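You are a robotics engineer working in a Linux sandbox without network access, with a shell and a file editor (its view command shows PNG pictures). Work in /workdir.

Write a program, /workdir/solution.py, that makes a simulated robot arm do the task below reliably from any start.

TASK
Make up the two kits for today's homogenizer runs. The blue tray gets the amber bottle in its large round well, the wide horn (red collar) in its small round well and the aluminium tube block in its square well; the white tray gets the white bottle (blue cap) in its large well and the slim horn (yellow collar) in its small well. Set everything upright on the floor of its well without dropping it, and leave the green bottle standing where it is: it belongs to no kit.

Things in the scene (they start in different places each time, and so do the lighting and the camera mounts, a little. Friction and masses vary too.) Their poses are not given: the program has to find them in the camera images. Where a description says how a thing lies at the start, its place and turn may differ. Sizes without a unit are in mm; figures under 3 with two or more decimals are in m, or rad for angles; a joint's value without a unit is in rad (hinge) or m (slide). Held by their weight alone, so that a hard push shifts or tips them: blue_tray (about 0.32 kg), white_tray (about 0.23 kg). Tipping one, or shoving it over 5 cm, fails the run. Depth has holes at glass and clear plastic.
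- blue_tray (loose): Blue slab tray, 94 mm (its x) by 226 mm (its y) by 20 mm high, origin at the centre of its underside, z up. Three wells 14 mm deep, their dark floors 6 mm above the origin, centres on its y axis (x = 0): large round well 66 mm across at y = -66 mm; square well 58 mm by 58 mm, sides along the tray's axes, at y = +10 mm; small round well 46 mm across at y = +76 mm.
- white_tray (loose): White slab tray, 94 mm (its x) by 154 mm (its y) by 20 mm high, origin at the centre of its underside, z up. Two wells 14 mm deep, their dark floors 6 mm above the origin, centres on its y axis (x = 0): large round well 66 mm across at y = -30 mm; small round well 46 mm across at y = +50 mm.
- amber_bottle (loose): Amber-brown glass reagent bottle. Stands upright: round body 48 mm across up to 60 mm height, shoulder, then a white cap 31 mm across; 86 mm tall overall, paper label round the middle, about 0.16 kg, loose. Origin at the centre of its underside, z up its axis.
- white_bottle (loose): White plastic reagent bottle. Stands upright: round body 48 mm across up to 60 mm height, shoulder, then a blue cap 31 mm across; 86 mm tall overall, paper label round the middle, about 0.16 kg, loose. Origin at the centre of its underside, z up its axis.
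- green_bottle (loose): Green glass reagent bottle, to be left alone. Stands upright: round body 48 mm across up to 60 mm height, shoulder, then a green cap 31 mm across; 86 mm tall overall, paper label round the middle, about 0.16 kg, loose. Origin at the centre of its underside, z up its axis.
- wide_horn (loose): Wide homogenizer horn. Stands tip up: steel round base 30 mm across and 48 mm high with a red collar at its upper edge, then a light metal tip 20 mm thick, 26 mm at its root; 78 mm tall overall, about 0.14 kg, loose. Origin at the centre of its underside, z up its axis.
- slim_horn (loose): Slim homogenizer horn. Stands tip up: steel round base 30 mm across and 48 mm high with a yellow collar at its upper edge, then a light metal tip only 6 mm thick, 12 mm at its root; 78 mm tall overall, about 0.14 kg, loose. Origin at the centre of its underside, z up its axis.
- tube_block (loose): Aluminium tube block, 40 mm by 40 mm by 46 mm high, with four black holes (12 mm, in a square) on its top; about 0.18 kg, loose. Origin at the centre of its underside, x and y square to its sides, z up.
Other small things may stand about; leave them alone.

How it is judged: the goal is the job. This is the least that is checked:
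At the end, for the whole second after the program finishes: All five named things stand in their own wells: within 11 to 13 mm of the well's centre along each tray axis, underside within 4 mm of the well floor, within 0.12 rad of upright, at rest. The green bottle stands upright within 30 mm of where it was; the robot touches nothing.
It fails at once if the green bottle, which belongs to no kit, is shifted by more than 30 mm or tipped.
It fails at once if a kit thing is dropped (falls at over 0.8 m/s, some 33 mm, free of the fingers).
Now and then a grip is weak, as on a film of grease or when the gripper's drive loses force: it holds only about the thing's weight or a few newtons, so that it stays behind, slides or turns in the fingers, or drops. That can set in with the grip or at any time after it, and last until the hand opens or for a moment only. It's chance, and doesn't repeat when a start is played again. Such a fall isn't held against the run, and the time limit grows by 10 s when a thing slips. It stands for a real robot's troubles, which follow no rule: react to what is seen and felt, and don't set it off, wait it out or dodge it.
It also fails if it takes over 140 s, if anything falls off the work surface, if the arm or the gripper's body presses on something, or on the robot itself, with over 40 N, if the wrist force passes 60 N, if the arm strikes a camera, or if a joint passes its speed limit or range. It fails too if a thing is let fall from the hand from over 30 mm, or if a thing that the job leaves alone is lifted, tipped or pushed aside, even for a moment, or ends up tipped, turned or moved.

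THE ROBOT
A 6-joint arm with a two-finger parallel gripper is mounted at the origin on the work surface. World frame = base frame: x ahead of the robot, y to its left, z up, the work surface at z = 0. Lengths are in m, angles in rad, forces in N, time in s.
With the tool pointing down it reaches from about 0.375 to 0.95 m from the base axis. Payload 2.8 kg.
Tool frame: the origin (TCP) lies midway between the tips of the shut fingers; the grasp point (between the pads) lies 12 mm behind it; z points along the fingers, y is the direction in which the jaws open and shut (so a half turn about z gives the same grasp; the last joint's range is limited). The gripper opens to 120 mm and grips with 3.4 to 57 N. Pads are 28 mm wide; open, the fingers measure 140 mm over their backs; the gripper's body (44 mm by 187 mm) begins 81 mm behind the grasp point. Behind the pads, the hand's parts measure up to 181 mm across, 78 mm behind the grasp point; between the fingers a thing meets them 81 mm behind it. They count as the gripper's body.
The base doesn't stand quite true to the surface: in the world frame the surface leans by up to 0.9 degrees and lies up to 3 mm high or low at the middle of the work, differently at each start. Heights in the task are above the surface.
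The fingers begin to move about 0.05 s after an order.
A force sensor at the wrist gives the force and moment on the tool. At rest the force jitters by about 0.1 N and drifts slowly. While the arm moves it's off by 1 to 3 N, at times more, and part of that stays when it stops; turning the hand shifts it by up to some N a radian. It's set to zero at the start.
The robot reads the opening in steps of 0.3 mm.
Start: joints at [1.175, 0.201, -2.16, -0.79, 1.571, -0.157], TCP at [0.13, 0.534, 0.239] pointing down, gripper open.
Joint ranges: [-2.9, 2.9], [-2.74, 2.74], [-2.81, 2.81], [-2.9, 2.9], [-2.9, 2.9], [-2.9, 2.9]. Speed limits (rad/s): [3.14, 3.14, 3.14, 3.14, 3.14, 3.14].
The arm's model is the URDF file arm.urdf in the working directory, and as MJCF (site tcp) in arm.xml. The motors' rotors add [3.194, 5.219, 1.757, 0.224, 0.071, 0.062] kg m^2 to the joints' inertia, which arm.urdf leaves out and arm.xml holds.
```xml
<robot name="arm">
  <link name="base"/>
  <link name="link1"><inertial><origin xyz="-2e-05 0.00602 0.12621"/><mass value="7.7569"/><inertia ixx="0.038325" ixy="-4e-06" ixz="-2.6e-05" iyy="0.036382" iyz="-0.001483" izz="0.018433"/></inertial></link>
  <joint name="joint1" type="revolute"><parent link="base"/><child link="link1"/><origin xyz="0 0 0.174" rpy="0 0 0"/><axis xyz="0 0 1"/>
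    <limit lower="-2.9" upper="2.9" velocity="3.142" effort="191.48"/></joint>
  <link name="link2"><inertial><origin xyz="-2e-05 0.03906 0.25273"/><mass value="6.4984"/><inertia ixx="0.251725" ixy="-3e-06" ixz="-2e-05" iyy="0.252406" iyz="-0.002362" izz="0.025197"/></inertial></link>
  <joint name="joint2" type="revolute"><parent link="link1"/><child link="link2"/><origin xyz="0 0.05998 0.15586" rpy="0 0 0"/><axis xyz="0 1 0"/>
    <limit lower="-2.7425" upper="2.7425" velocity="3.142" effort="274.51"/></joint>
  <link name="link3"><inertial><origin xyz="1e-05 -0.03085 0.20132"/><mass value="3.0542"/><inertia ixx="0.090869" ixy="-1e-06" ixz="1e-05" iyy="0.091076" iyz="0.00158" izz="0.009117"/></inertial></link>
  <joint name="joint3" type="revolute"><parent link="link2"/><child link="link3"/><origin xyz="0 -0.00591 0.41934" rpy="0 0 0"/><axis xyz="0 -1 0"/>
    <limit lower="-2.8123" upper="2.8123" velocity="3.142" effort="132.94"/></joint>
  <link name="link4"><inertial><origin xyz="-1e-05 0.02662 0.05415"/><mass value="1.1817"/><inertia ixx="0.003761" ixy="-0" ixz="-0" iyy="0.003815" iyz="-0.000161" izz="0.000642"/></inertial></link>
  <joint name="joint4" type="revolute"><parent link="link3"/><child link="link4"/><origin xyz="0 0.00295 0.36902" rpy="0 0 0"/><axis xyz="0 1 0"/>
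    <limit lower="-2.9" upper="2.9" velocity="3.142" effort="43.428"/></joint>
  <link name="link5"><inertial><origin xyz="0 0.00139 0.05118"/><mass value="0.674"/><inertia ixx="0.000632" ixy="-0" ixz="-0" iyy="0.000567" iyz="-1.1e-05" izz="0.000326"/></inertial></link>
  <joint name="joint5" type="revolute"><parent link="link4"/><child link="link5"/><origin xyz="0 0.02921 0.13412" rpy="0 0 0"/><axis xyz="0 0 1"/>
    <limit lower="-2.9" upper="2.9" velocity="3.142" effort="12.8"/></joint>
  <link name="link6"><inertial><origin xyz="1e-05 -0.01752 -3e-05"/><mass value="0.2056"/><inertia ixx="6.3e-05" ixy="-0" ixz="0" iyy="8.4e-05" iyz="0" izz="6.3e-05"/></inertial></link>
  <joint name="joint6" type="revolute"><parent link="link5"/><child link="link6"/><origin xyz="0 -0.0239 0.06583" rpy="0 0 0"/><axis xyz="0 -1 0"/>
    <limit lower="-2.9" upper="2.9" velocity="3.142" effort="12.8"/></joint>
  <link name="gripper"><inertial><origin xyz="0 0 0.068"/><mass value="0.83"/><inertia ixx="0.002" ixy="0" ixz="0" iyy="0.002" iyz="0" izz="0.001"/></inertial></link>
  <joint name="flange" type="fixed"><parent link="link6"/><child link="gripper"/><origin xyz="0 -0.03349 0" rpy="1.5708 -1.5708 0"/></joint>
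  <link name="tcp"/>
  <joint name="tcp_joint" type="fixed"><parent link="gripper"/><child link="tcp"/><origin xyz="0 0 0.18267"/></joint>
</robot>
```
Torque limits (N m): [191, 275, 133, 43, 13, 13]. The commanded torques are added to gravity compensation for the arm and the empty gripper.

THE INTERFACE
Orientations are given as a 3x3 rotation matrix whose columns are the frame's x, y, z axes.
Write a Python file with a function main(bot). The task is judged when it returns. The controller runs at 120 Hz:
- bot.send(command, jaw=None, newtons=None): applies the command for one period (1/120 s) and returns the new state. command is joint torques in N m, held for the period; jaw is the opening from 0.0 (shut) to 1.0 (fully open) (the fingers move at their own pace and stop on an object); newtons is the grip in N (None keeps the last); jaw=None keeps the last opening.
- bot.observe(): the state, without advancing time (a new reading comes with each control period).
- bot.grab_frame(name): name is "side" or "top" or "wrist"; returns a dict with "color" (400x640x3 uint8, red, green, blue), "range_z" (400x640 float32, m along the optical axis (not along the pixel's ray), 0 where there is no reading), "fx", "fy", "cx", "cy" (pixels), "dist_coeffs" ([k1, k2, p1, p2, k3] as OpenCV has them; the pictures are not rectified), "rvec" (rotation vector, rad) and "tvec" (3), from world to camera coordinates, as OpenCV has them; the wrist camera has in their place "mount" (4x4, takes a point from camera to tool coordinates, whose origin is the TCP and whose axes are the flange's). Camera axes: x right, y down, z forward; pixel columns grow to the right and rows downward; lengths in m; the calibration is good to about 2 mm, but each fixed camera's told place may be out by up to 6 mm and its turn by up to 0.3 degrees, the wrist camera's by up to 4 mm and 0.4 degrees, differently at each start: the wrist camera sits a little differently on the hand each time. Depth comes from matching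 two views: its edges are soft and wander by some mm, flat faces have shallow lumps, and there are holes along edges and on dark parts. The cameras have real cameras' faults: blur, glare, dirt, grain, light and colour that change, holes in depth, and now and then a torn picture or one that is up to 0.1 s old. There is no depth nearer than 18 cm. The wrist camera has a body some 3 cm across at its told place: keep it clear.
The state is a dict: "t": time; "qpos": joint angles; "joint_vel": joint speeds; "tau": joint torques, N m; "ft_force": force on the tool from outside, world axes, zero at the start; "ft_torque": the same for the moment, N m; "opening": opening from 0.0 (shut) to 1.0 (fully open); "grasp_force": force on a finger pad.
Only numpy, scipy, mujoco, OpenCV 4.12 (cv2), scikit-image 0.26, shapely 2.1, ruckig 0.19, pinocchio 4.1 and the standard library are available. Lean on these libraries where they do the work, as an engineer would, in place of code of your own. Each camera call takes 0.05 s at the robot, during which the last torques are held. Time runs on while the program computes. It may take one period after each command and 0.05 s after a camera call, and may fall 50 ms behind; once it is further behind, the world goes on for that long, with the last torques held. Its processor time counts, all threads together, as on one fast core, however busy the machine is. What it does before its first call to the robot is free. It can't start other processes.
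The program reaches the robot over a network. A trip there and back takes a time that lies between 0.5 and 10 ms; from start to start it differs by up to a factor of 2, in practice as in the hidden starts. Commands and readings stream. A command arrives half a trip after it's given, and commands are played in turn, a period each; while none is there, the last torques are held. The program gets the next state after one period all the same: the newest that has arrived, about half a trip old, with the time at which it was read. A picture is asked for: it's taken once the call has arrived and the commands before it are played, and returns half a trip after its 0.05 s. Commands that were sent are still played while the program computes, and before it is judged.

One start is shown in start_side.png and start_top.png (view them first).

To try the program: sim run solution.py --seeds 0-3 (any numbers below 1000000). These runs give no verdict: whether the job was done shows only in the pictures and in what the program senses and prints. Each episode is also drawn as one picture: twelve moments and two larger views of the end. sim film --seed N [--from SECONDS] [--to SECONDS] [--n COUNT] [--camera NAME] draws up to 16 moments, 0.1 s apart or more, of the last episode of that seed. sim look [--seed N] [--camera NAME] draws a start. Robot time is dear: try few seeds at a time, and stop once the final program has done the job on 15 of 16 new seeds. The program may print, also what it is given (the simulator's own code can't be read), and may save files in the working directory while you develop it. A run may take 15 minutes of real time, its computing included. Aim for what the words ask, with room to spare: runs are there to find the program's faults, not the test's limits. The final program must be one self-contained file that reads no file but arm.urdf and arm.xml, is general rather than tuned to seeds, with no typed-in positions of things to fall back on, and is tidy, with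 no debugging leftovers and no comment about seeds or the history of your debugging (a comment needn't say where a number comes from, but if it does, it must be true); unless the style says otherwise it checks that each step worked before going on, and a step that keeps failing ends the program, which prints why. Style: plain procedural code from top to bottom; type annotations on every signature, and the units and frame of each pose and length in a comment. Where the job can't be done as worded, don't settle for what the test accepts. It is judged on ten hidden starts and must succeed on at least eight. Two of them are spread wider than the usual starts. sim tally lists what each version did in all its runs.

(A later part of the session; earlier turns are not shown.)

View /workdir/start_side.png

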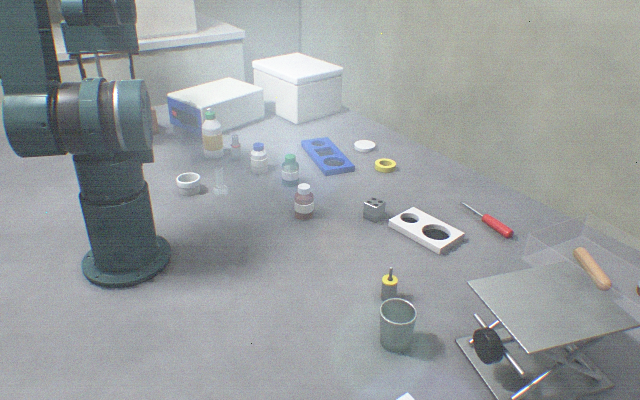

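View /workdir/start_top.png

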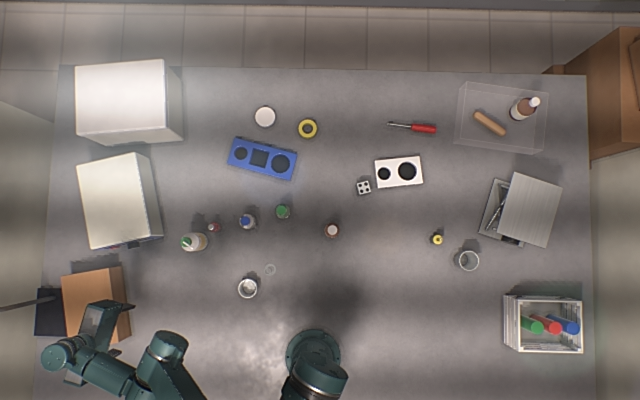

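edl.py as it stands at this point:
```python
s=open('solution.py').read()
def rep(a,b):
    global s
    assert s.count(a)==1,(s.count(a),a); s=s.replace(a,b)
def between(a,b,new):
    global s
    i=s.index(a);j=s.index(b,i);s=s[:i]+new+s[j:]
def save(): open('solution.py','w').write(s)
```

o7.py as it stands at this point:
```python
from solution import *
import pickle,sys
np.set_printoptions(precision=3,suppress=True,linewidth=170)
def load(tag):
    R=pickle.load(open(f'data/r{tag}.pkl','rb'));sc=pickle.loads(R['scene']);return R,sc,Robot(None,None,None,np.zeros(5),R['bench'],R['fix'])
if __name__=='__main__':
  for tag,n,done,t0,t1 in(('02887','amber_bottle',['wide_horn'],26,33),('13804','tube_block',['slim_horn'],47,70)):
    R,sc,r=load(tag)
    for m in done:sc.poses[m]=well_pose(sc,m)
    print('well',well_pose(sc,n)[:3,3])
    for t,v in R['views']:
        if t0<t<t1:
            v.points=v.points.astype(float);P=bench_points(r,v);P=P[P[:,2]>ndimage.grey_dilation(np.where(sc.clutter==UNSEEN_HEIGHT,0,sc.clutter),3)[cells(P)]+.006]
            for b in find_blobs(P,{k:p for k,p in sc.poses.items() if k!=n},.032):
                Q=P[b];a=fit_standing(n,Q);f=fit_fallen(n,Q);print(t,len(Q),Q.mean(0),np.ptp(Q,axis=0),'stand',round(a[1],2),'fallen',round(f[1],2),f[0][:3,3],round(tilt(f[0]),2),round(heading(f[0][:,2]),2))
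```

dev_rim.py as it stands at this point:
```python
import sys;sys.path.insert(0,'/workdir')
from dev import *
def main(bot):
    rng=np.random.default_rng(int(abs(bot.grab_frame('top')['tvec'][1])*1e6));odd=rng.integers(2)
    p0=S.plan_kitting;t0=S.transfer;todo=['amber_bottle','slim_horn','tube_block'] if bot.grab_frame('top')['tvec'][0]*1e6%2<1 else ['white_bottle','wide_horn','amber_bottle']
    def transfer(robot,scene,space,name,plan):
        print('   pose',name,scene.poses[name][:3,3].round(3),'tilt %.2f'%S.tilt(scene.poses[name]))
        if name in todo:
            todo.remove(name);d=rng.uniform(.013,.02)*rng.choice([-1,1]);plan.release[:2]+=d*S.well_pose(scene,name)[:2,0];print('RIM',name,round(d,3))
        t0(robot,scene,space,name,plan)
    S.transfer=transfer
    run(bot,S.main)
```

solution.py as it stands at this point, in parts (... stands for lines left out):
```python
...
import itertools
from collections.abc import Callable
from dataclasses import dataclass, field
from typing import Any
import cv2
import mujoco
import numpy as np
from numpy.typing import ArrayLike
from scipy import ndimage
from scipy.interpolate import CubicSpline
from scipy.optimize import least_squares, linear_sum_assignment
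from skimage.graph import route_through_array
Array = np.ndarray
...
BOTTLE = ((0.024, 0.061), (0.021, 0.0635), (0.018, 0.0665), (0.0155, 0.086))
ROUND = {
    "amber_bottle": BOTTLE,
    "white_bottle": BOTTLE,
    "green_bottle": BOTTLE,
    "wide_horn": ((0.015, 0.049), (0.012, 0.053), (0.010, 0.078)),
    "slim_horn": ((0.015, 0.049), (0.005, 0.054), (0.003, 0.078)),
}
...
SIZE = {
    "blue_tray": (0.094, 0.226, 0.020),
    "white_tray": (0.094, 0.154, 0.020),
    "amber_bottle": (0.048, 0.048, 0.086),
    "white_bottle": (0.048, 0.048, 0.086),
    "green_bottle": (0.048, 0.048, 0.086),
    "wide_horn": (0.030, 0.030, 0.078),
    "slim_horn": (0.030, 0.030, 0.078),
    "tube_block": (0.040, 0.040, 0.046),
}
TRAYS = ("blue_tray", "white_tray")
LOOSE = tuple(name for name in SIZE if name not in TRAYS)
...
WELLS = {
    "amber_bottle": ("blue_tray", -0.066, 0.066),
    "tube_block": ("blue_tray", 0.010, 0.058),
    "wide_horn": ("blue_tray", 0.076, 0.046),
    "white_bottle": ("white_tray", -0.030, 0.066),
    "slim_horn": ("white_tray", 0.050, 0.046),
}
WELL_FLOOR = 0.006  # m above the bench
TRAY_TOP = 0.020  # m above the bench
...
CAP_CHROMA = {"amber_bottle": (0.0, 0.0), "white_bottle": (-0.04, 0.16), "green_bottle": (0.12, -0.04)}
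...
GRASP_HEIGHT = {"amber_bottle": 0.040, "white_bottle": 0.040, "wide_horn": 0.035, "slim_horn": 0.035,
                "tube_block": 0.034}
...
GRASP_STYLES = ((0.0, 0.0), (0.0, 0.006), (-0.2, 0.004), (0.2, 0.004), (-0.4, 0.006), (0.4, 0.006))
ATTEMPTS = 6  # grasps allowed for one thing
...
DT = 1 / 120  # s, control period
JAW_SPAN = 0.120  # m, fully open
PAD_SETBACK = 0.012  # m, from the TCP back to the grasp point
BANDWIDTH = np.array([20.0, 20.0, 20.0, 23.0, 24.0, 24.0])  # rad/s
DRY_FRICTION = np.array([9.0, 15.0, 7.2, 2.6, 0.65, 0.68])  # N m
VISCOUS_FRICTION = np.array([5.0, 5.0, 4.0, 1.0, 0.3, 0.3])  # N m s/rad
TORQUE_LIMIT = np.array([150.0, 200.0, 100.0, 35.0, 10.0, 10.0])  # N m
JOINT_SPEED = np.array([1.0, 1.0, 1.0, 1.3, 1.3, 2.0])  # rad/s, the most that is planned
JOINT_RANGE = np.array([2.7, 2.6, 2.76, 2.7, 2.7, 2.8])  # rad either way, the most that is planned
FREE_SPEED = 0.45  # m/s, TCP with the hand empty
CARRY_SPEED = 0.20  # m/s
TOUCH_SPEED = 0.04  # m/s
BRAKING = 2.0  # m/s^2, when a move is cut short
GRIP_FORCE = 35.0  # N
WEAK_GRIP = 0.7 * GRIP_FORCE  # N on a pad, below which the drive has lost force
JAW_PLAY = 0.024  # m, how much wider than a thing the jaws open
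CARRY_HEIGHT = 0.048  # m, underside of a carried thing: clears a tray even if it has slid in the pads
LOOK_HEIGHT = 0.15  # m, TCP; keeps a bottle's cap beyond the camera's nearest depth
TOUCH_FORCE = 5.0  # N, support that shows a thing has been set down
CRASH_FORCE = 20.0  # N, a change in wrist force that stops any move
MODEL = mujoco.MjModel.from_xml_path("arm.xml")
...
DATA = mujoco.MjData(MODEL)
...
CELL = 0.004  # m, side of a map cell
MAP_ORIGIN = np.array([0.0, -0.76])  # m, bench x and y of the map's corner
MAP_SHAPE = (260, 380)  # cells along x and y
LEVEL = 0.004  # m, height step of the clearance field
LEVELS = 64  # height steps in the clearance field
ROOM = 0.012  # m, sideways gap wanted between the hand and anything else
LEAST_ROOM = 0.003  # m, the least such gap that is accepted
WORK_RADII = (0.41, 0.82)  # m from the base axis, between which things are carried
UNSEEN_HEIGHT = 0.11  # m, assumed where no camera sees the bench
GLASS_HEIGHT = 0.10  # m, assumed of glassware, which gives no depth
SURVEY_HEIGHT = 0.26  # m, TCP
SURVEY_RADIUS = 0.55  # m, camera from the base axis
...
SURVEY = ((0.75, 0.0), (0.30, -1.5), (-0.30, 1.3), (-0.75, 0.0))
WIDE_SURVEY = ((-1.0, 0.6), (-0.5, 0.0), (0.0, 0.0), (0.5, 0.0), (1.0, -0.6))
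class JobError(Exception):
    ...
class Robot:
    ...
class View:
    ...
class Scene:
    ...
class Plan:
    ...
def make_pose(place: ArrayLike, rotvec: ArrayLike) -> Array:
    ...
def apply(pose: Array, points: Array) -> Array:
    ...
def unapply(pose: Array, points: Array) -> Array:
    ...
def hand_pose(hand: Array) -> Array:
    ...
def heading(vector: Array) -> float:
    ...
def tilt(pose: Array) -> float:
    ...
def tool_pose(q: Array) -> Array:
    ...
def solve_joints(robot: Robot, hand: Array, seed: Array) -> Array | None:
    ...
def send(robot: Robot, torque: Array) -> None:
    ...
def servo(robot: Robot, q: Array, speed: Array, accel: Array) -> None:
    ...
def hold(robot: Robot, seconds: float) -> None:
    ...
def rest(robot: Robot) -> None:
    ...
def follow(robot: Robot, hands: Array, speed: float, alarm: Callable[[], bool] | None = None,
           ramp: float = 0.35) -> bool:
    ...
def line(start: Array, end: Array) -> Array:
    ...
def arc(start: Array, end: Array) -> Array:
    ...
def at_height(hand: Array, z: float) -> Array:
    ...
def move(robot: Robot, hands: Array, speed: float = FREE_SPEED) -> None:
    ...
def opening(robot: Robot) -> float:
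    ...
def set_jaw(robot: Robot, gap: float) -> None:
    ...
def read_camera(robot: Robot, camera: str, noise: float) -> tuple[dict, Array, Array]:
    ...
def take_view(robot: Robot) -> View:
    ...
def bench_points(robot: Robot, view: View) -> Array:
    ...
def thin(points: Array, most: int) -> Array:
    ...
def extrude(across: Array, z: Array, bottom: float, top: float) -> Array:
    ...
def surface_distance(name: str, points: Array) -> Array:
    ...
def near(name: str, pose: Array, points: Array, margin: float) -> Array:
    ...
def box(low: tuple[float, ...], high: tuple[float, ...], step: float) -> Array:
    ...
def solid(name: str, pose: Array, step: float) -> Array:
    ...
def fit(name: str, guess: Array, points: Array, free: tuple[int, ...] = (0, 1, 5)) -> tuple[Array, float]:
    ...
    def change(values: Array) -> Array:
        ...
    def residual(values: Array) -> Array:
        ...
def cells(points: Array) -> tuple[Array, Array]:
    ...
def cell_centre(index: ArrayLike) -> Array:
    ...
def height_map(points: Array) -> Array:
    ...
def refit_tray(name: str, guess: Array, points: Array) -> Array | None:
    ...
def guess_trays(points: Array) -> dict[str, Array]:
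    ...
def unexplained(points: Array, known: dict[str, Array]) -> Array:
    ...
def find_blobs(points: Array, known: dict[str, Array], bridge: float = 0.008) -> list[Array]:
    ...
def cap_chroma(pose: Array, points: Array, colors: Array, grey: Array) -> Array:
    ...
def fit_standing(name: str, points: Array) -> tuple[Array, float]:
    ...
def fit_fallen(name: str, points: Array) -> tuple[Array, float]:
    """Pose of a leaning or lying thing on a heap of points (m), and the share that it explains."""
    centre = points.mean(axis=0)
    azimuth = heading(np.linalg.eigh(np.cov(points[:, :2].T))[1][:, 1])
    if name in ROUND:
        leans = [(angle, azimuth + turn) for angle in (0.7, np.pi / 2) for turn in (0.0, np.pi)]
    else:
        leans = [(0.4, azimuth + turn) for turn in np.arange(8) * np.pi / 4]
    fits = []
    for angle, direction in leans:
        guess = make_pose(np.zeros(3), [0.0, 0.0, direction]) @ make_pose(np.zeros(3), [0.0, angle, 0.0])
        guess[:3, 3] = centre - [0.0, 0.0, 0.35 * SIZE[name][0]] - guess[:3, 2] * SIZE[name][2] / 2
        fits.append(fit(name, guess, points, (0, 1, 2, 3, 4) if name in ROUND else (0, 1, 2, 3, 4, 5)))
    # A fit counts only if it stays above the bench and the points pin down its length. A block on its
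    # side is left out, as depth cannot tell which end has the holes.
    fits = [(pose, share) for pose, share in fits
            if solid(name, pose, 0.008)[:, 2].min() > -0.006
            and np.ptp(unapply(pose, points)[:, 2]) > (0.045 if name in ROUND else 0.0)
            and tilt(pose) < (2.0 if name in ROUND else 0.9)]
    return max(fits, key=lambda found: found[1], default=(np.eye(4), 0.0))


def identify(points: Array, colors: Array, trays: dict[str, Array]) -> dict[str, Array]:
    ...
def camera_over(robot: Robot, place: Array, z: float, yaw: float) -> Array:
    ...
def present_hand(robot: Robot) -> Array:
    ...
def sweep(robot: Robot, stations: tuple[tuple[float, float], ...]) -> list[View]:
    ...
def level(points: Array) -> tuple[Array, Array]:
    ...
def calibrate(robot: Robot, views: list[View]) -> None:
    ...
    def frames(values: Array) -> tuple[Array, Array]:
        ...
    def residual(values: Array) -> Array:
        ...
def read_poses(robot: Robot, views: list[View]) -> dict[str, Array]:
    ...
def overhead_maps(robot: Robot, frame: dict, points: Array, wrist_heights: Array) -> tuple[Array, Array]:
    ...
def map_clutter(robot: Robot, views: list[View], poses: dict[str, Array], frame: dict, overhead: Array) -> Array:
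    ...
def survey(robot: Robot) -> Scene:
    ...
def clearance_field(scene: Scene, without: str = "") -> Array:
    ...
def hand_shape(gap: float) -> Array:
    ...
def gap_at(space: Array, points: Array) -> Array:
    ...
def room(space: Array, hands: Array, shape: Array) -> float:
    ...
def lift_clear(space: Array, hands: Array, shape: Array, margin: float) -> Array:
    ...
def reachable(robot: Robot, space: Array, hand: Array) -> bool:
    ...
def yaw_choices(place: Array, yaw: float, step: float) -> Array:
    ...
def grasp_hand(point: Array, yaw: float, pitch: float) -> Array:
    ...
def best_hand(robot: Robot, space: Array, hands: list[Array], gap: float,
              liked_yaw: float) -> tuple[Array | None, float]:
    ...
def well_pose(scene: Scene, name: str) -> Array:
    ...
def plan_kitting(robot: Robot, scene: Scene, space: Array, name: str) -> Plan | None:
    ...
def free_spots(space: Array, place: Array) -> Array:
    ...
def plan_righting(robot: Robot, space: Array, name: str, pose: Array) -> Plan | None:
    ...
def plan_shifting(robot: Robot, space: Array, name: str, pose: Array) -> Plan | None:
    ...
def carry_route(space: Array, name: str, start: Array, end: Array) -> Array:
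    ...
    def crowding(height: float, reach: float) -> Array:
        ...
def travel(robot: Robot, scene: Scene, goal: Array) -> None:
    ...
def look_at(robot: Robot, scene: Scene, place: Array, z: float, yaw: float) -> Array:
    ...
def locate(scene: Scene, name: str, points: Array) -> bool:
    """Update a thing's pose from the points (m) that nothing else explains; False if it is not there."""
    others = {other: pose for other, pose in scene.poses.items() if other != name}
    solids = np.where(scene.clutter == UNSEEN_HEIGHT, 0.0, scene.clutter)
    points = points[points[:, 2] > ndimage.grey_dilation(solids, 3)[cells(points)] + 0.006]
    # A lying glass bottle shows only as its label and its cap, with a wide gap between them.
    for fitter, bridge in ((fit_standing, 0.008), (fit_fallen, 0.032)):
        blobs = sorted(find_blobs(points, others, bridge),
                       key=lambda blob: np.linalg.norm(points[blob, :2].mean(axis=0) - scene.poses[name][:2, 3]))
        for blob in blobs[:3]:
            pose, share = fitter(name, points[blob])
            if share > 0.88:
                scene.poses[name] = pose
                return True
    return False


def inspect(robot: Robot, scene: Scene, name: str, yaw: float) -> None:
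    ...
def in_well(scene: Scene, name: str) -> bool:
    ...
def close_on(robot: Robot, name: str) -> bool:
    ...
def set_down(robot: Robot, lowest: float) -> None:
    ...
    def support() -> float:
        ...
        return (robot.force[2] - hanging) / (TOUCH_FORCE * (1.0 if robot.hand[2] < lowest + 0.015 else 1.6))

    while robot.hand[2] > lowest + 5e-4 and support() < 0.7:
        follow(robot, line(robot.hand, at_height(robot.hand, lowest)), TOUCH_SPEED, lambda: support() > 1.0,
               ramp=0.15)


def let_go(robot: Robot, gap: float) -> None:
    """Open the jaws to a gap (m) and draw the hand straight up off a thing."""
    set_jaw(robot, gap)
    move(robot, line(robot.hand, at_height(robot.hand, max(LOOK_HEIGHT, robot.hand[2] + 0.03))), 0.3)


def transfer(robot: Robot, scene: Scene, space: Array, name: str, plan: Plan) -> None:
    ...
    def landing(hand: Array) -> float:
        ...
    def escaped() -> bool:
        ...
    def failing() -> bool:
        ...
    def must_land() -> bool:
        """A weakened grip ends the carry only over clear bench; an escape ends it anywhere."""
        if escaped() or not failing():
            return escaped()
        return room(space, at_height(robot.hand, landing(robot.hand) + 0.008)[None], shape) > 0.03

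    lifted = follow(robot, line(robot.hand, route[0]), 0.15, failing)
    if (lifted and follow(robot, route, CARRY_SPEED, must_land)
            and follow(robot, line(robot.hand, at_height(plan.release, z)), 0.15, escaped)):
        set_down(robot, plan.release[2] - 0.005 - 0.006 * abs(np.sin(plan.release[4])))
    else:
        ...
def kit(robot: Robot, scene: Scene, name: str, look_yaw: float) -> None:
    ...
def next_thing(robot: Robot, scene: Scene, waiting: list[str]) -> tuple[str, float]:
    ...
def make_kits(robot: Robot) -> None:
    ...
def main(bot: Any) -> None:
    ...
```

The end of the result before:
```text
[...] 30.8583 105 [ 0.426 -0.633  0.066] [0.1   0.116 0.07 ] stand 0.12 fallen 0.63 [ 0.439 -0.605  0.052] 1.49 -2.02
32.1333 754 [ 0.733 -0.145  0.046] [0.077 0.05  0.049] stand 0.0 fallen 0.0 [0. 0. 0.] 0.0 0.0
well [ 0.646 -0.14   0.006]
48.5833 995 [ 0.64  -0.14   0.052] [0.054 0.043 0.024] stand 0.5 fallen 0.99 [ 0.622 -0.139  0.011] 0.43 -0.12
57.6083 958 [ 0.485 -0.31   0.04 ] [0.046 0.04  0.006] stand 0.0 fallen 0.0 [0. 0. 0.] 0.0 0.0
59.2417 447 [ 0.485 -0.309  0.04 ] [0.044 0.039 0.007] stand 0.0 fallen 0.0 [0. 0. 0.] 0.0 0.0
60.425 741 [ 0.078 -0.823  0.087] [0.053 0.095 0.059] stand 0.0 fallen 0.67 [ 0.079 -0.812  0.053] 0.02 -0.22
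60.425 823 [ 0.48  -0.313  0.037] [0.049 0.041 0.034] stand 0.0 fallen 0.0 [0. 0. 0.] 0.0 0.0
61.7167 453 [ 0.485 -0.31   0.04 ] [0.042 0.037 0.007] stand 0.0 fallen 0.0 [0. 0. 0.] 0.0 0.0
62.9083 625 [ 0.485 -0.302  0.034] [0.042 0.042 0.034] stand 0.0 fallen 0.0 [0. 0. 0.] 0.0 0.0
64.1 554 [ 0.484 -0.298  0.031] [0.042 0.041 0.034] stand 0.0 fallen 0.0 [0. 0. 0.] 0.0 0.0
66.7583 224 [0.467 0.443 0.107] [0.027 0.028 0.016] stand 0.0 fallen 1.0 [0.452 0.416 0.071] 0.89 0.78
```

```bash
cd /workdir; python - <<'E'
from edl import *
rep("for angle in (0.7, np.pi / 2) for turn","for angle in (0.7, np.pi / 2, 2.0) for turn")
rep('''    # A fit counts only if it stays above the bench and the points pin down its length. A block on its
    # side is left out, as depth cannot tell which end has the holes.''','''    # A fit counts only if it rests on the bench or a tray and the points pin down its length. A block
    # on its side is left out, as depth cannot tell which end has the holes.''')
rep("if solid(name, pose, 0.008)[:, 2].min() > -0.006","if -0.006 < solid(name, pose, 0.008)[:, 2].min() < TRAY_TOP + 0.006")
rep("(2.0 if name in ROUND else 0.9)","(2.4 if name in ROUND else 0.9)")
save()
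E
python o7.py | head -5; sim run dev_rim.py --seeds 12 2>&1 | grep -v "carry z 0.07"
```

```text
well [ 0.672 -0.14   0.006]
27.2 1093 [ 0.742 -0.144  0.047] [0.075 0.047 0.043] stand 0.0 fallen 0.48 [ 0.781 -0.149  0.056] 2.15 3.02
29.1667 458 [ 0.744 -0.143  0.047] [0.072 0.045 0.042] stand 0.0 fallen 0.81 [ 0.704 -0.14   0.057] 2.09 -0.1
30.8583 105 [ 0.426 -0.633  0.066] [0.1   0.116 0.07 ] stand 0.12 fallen 0.61 [ 0.405 -0.678  0.049] 1.43 1.2
32.1333 754 [ 0.733 -0.145  0.046] [0.077 0.05  0.049] stand 0.0 fallen 0.63 [ 0.775 -0.169  0.051] 2.02 2.47
seed 12: ran (52.39 s, 2.35 s of it while the program computed)
  peaks (forces smoothed over 0.04 s; joint_speed as a share of its limit): {'wrist_N': 11.04, 'joint_speed': 0.64}
  printed:
    tag 02887
    calibrated 7.5833 [-1.6  0.7  0. ]
    surveyed 8.0333
       pose wide_horn [ 0.467 -0.133 -0.   ] tilt 0.00
      plan wide_horn [ 0.467 -0.133  0.023 -0.716  0.   ] [ 0.694  0.     0.029 -0.681  0.   ] 0.029
      grip wide_horn t=11.5 29.5 mm 35.0 N [0.6 1.1 0. ]
      set_down t=16.4 above limit 4.3 mm [-1.2  1.3  2.9]
    wide_horn stands in its well, off by [ 0.1 -0.3 -0.2] mm, at t = 18.5 s
       pose amber_bottle [ 0.541 -0.072  0.   ] tilt 0.00
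    RIM amber_bottle -0.017
      plan amber_bottle [ 0.541 -0.072  0.028 -0.701  0.   ] [ 0.655 -0.137  0.034 -0.689  0.   ] 0.078
      grip amber_bottle t=21.8 47.5 mm 35.0 N [0.3 0.8 0.4]
      set_down t=25.2 above limit 17.3 mm [-4.8  2.   9.7]
    amber_bottle is not where it should be: searching the bench
    amber_bottle is not where it should be: searching the bench
    stopped: cannot see amber_bottle in a pose from which it can be taken
seed 12 drawn, picture: /workdir/pics/film_22_12.png
1 run
```

```bash
cd /workdir; cat > o8.py <<'E'
from o7 import *
R,sc,r=load('02887');n='amber_bottle';sc.poses['wide_horn']=well_pose(sc,'wide_horn');img=np.zeros((1000,1500,3),'u1');k=0
for t,v in R['views']:
    if 26<t<33 and k<3:
        v.points=v.points.astype(float);P=bench_points(r,v)
        for b in find_blobs(P,{k:p for k,p in sc.poses.items() if k!=n},.032):
            Q=P[b];c=Q.mean(0)
            if np.linalg.norm(c[:2]-[.72,-.14])>.1:continue
            f=fit_fallen(n,Q);print(t,len(Q),c,f[1],f[0][:3,3],tilt(f[0]),heading(f[0][:,2]))
            for q in Q:
                cv2.circle(img,(int(250+500*k+(q[0]-c[0])*5e3),int(250-(q[1]-c[1])*5e3)),2,(0,int(q[2]*3500),255),-1)
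                cv2.circle(img,(int(250+500*k+(q[0]-c[0])*5e3),int(990-q[2]*5e3)),2,(255,255,255),-1)
            k+=1
cv2.imwrite('m.png',img)
E
python o8.py
```

View /workdir/m.png

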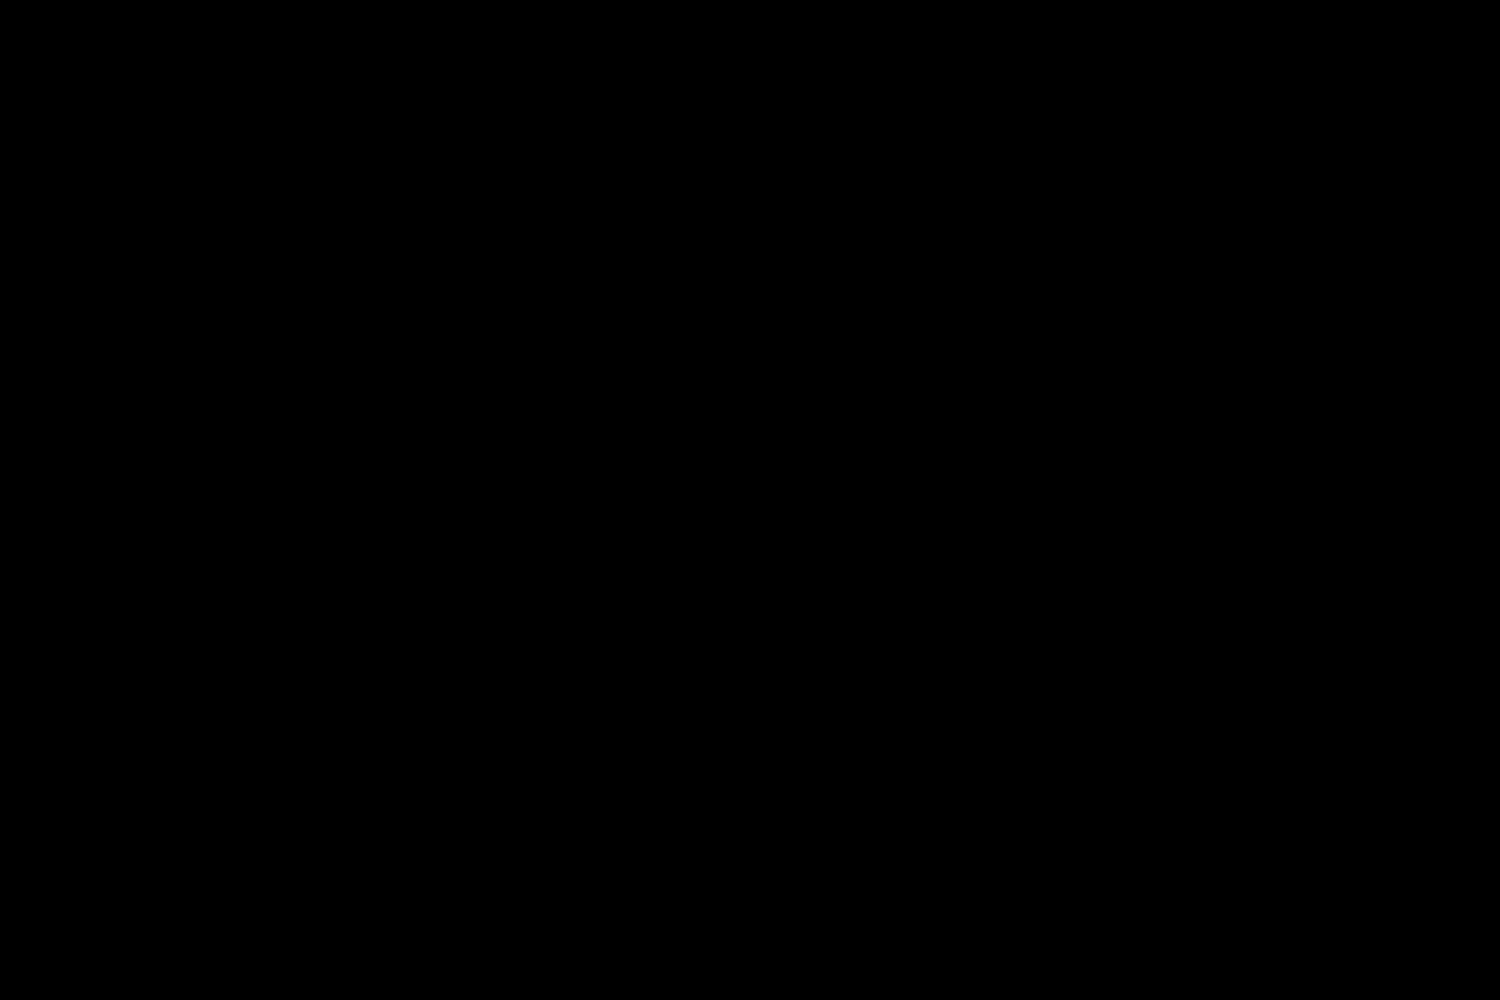

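```bash
cd /workdir; cat > o8.py <<'E'
from o7 import *
R,sc,r=load('02887');n='amber_bottle';sc.poses['wide_horn']=well_pose(sc,'wide_horn');ims=[]
for t,v in R['views']:
    if 26<t<34:
        v.points=v.points.astype(float);P=bench_points(r,v);h=height_map(P)[130:230,100:210]
        ims.append(cv2.resize(cv2.applyColorMap((h/.09*255).clip(0,255).astype('u1'),cv2.COLORMAP_TURBO)*(h>-.5)[...,None].astype('u1'),None,fx=4,fy=4,interpolation=0)[::-1,::-1])
        print(t,[(len(b),P[b].mean(0)) for b in find_blobs(P,{k:p for k,p in sc.poses.items() if k!=n},.032)])
cv2.imwrite('m.png',np.hstack(ims[:4]))
E
python o8.py; sim film --seed 12 --from 25.2 --to 29 --n 8 --camera wrist
```

View /workdir/m.png

View /workdir/pics/film_22_12.png

```text
27.1833 []
29.2917 [(807, array([0.225, 0.226, 0.03 ])), (484, array([0.39 , 0.394, 0.018])), (941, array([ 0.802, -0.578,  0.034])), (1099, array([ 0.821, -0.018,  0.033])), (736, array([ 0.844, -0.671,  0.044]))]
30.8167 [(1841, array([0.885, 0.485, 0.029]))]
33.0667 [(865, array([0.228, 0.22 , 0.03 ])), (1123, array([0.397, 0.399, 0.035])), (240, array([ 0.763, -0.332,  0.023])), (801, array([ 0.828, -0.   ,  0.03 ]))]
picture: /workdir/pics/part_3_12.png
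```

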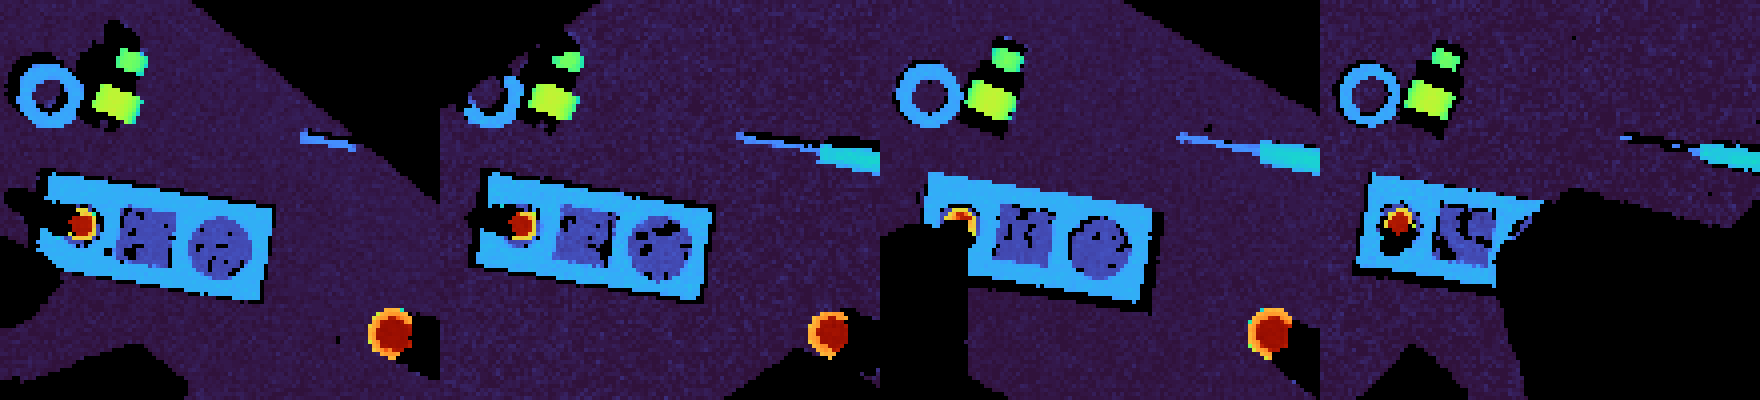

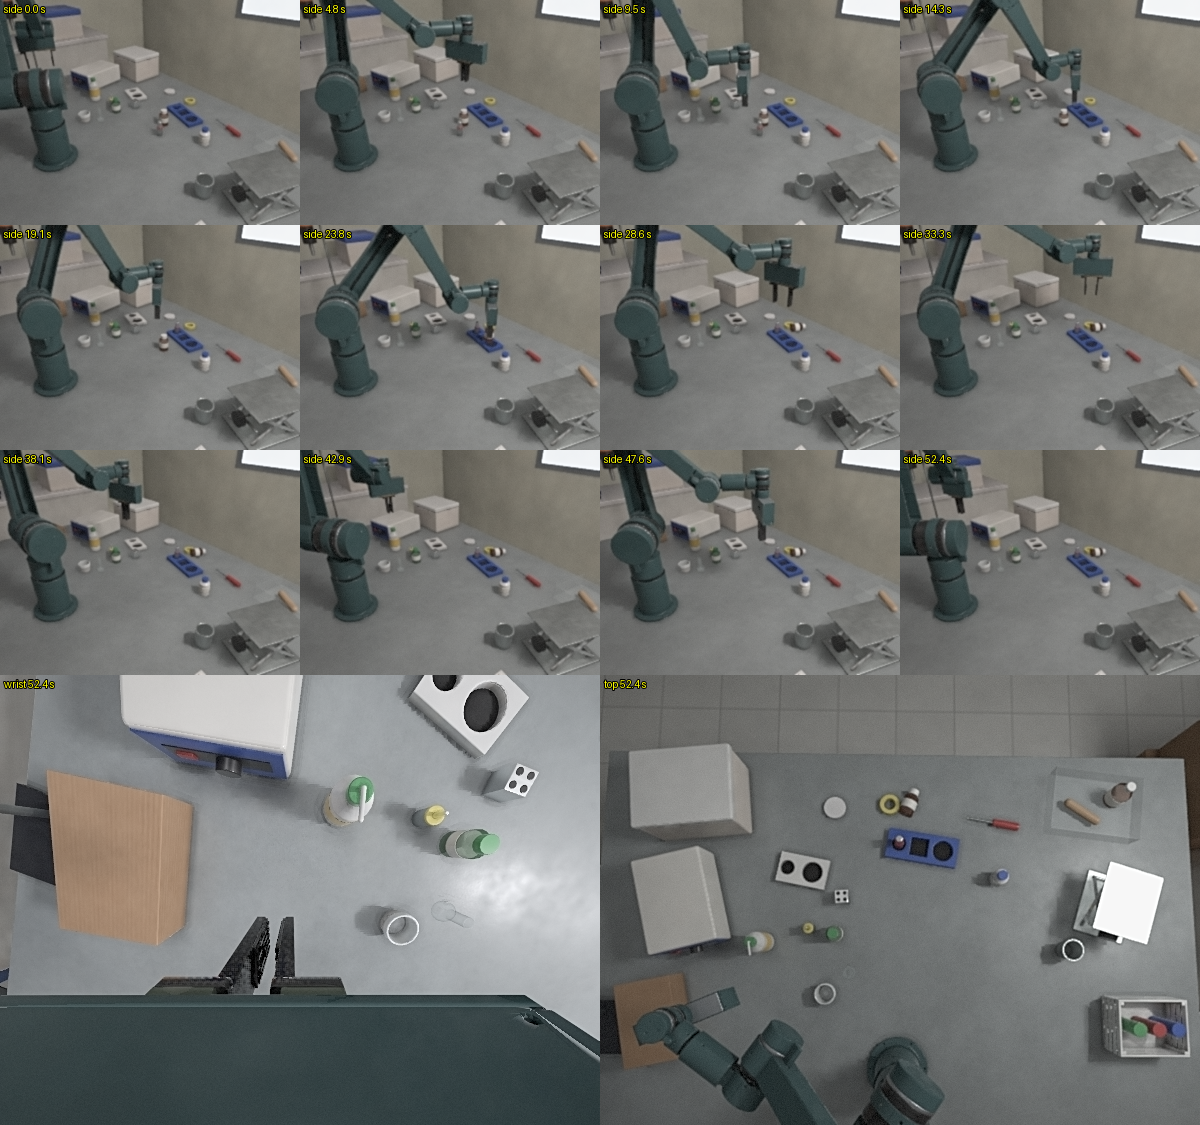

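```bash
cd /workdir; python - <<'E'
from edl import *
rep('''def let_go(''','''def seat(robot: Robot, release: Array) -> None:
    """Set the held thing down at the release hand, feeling for the well if it meets the rim instead.

    A thing that has turned in the pads is off along the hand's heading. One that has only slid also
    meets support early, but goes no deeper on either side, and is left where it first touched.
    """
    lowest = release[2] - 0.005 - 0.006 * abs(np.sin(release[4]))  # m, TCP
    set_down(robot, lowest)
    first = robot.hand.copy()
    if first[2] - release[2] < 0.009:
        return
    for shift in (0.007, -0.007, 0.0):  # m
        beside = first + [shift * np.cos(first[3]), shift * np.sin(first[3]), 0.004, 0.0, 0.0]
        move(robot, line(robot.hand, at_height(robot.hand, beside[2])), TOUCH_SPEED)
        move(robot, line(robot.hand, beside), TOUCH_SPEED)
        set_down(robot, lowest)
        if robot.hand[2] < first[2] - 0.008:
            return


def let_go(''')
rep("        set_down(robot, plan.release[2] - 0.005 - 0.006 * abs(np.sin(plan.release[4])))\n","        seat(robot, plan.release)\n")
save()
E
cat > o9.py <<'E'
from solution import *
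import time
rng=np.random.default_rng(0)
def cloud(n,pose):
    g=box((-.07,-.07,0),(.07,.07,0),.0014)+[*apply(pose,np.array([0,0,.043]))[:2],.11]
    for i in range(40): g[:,2]-=np.clip(surface_distance(n,unapply(pose,g)),0,.01)
    L=unapply(pose,g);k=(np.abs(surface_distance(n,L))<.0005)&(g[:,2]>.008)
    if n=='amber_bottle':k&=((L[:,2]>.015)&(L[:,2]<.045))|(L[:,2]>.068)
    return g[k]+rng.normal(0,.0007,(k.sum(),3))
for n in('amber_bottle','white_bottle','wide_horn','slim_horn'):
  out=[];t=time.process_time()
  for a in(.3,.5,.9,1.2,1.57,1.8,2.1):
    ok=0
    for i in range(3):
        p=make_pose([.6,0,0],[0,0,rng.uniform(0,6.28)])@make_pose([0,0,0],[0,a,0]);p[2,3]-=solid(n,p,.003)[:,2].min()-(.006 if a<1.5 else 0)
        f,s=fit_fallen(n,cloud(n,p));ok+=s>.88 and f[:3,2]@p[:3,2]>.99 and np.linalg.norm(f[:3,3]-p[:3,3])<.006
    out.append(ok)
  print(n,out,(time.process_time()-t)/21)
E
python o9.py
```

```text
amber_bottle [np.int64(3), np.int64(3), np.int64(3), np.int64(3), np.int64(3), np.int64(3), np.int64(3)] 0.0673321482857143
white_bottle [np.int64(3), np.int64(3), np.int64(3), np.int64(3), np.int64(3), np.int64(3), np.int64(3)] 0.07036335276190477
wide_horn [np.int64(3), np.int64(3), np.int64(3), np.int64(3), np.int64(3), np.int64(3), np.int64(3)] 0.055913542
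slim_horn [np.int64(3), np.int64(3), np.int64(3), np.int64(3), np.int64(3), np.int64(3), np.int64(3)] 0.05289164461904759
```

```bash
cd /workdir; python - <<'E'
from edl import *
rep("for fitter, bridge in ((fit_standing, 0.008), (fit_fallen, 0.032)):","for fitter, bridge, least_share in ((fit_standing, 0.008, 0.88), (fit_fallen, 0.032, 0.8)):")
rep("            if share > 0.88:\n","            if share > least_share:\n")
save()
d=open('dev_rim.py').read()
d=d.replace("d=rng.uniform(.013,.02)*rng.choice([-1,1]);plan.release[:2]+=d*S.well_pose(scene,name)[:2,0]","d=rng.uniform(.0115,.0135)*rng.choice([-1,1]);plan.release[:2]+=d*np.array([np.cos(plan.release[3]),np.sin(plan.release[3])])").replace("    def transfer","    todo=list(S.WELLS)\n    def transfer")
open('dev_rim.py','w').write(d)
E
sim run dev_rim.py --seeds 12 2>&1 | grep -v "carry z 0.07\|plan\|pose"
```

```text
seed 12: ran (77.24 s, 3.02 s of it while the program computed)
  peaks (forces smoothed over 0.04 s; joint_speed as a share of its limit): {'wrist_N': 16.42, 'joint_speed': 0.64}
  printed:
    tag 02887
    calibrated 7.5583 [-1.6  0.7  0. ]
    surveyed 7.9917
    RIM wide_horn -0.013
      grip wide_horn t=11.4 29.5 mm 35.0 N [ 0.4  0.7 -0.2]
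      set_down t=16.0 above limit 16.9 mm [-5.7  0.5  9.3]
      set_down t=18.0 above limit 4.0 mm [-3.6  1.4  7.2]
    wide_horn stands in its well, off by [-4.2  3.3 -0.1] mm, at t = 20.1 s
    RIM tube_block 0.012
      grip tube_block t=23.5 40.0 mm 35.0 N [-0.1  0.9  0.1]
      set_down t=28.7 above limit 18.6 mm [-3.6  0.3  4.4]
      set_down t=30.2 above limit 18.8 mm [-4.4  0.8  5. ]
      set_down t=32.2 above limit 4.9 mm [-3.4  0.7  3.7]
    tube_block stands in its well, off by [-0.4  4.9  0. ] mm, at t = 34.3 s
    RIM amber_bottle 0.013
      grip amber_bottle t=37.5 47.2 mm 35.0 N [-0.4 -0.1  0.4]
      set_down t=41.1 above limit 17.6 mm [-6.6  0.   7.4]
      set_down t=42.6 above limit 17.5 mm [-10.4   0.7  12.3]
      set_down t=44.8 above limit 4.6 mm [-5.1  1.4  7.3]
    amber_bottle stands in its well, off by [-0.9  5.4  0.1] mm, at t = 46.9 s
    RIM white_bottle 0.012
      grip white_bottle t=50.1 47.2 mm 35.0 N [-0.1 -0.2  0.4]
      set_down t=55.9 above limit 17.6 mm [-6.1 -2.6  6.4]
      set_down t=57.4 above limit 18.9 mm [-7.  -3.1 10.8]
      set_down t=59.4 above limit 4.9 mm [-3.2 -0.1  2.8]
    white_bottle stands in its well, off by [-0.5  5.2 -0.1] mm, at t = 61.4 s
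    RIM slim_horn -0.012
      grip slim_horn t=64.7 29.5 mm 35.0 N [-0.4  0.1  0.4]
      set_down t=68.6 above limit 17.6 mm [-6.  -1.1  6.8]
      set_down t=70.6 above limit 3.7 mm [-4.8 -1.4  7.7]
    slim_horn stands in its well, off by [-2.3 -6.2 -0.5] mm, at t = 72.7 s
    both kits are made up at t = 75.8 s
seed 12 drawn, picture: /workdir/pics/film_23_12.png
1 run
```

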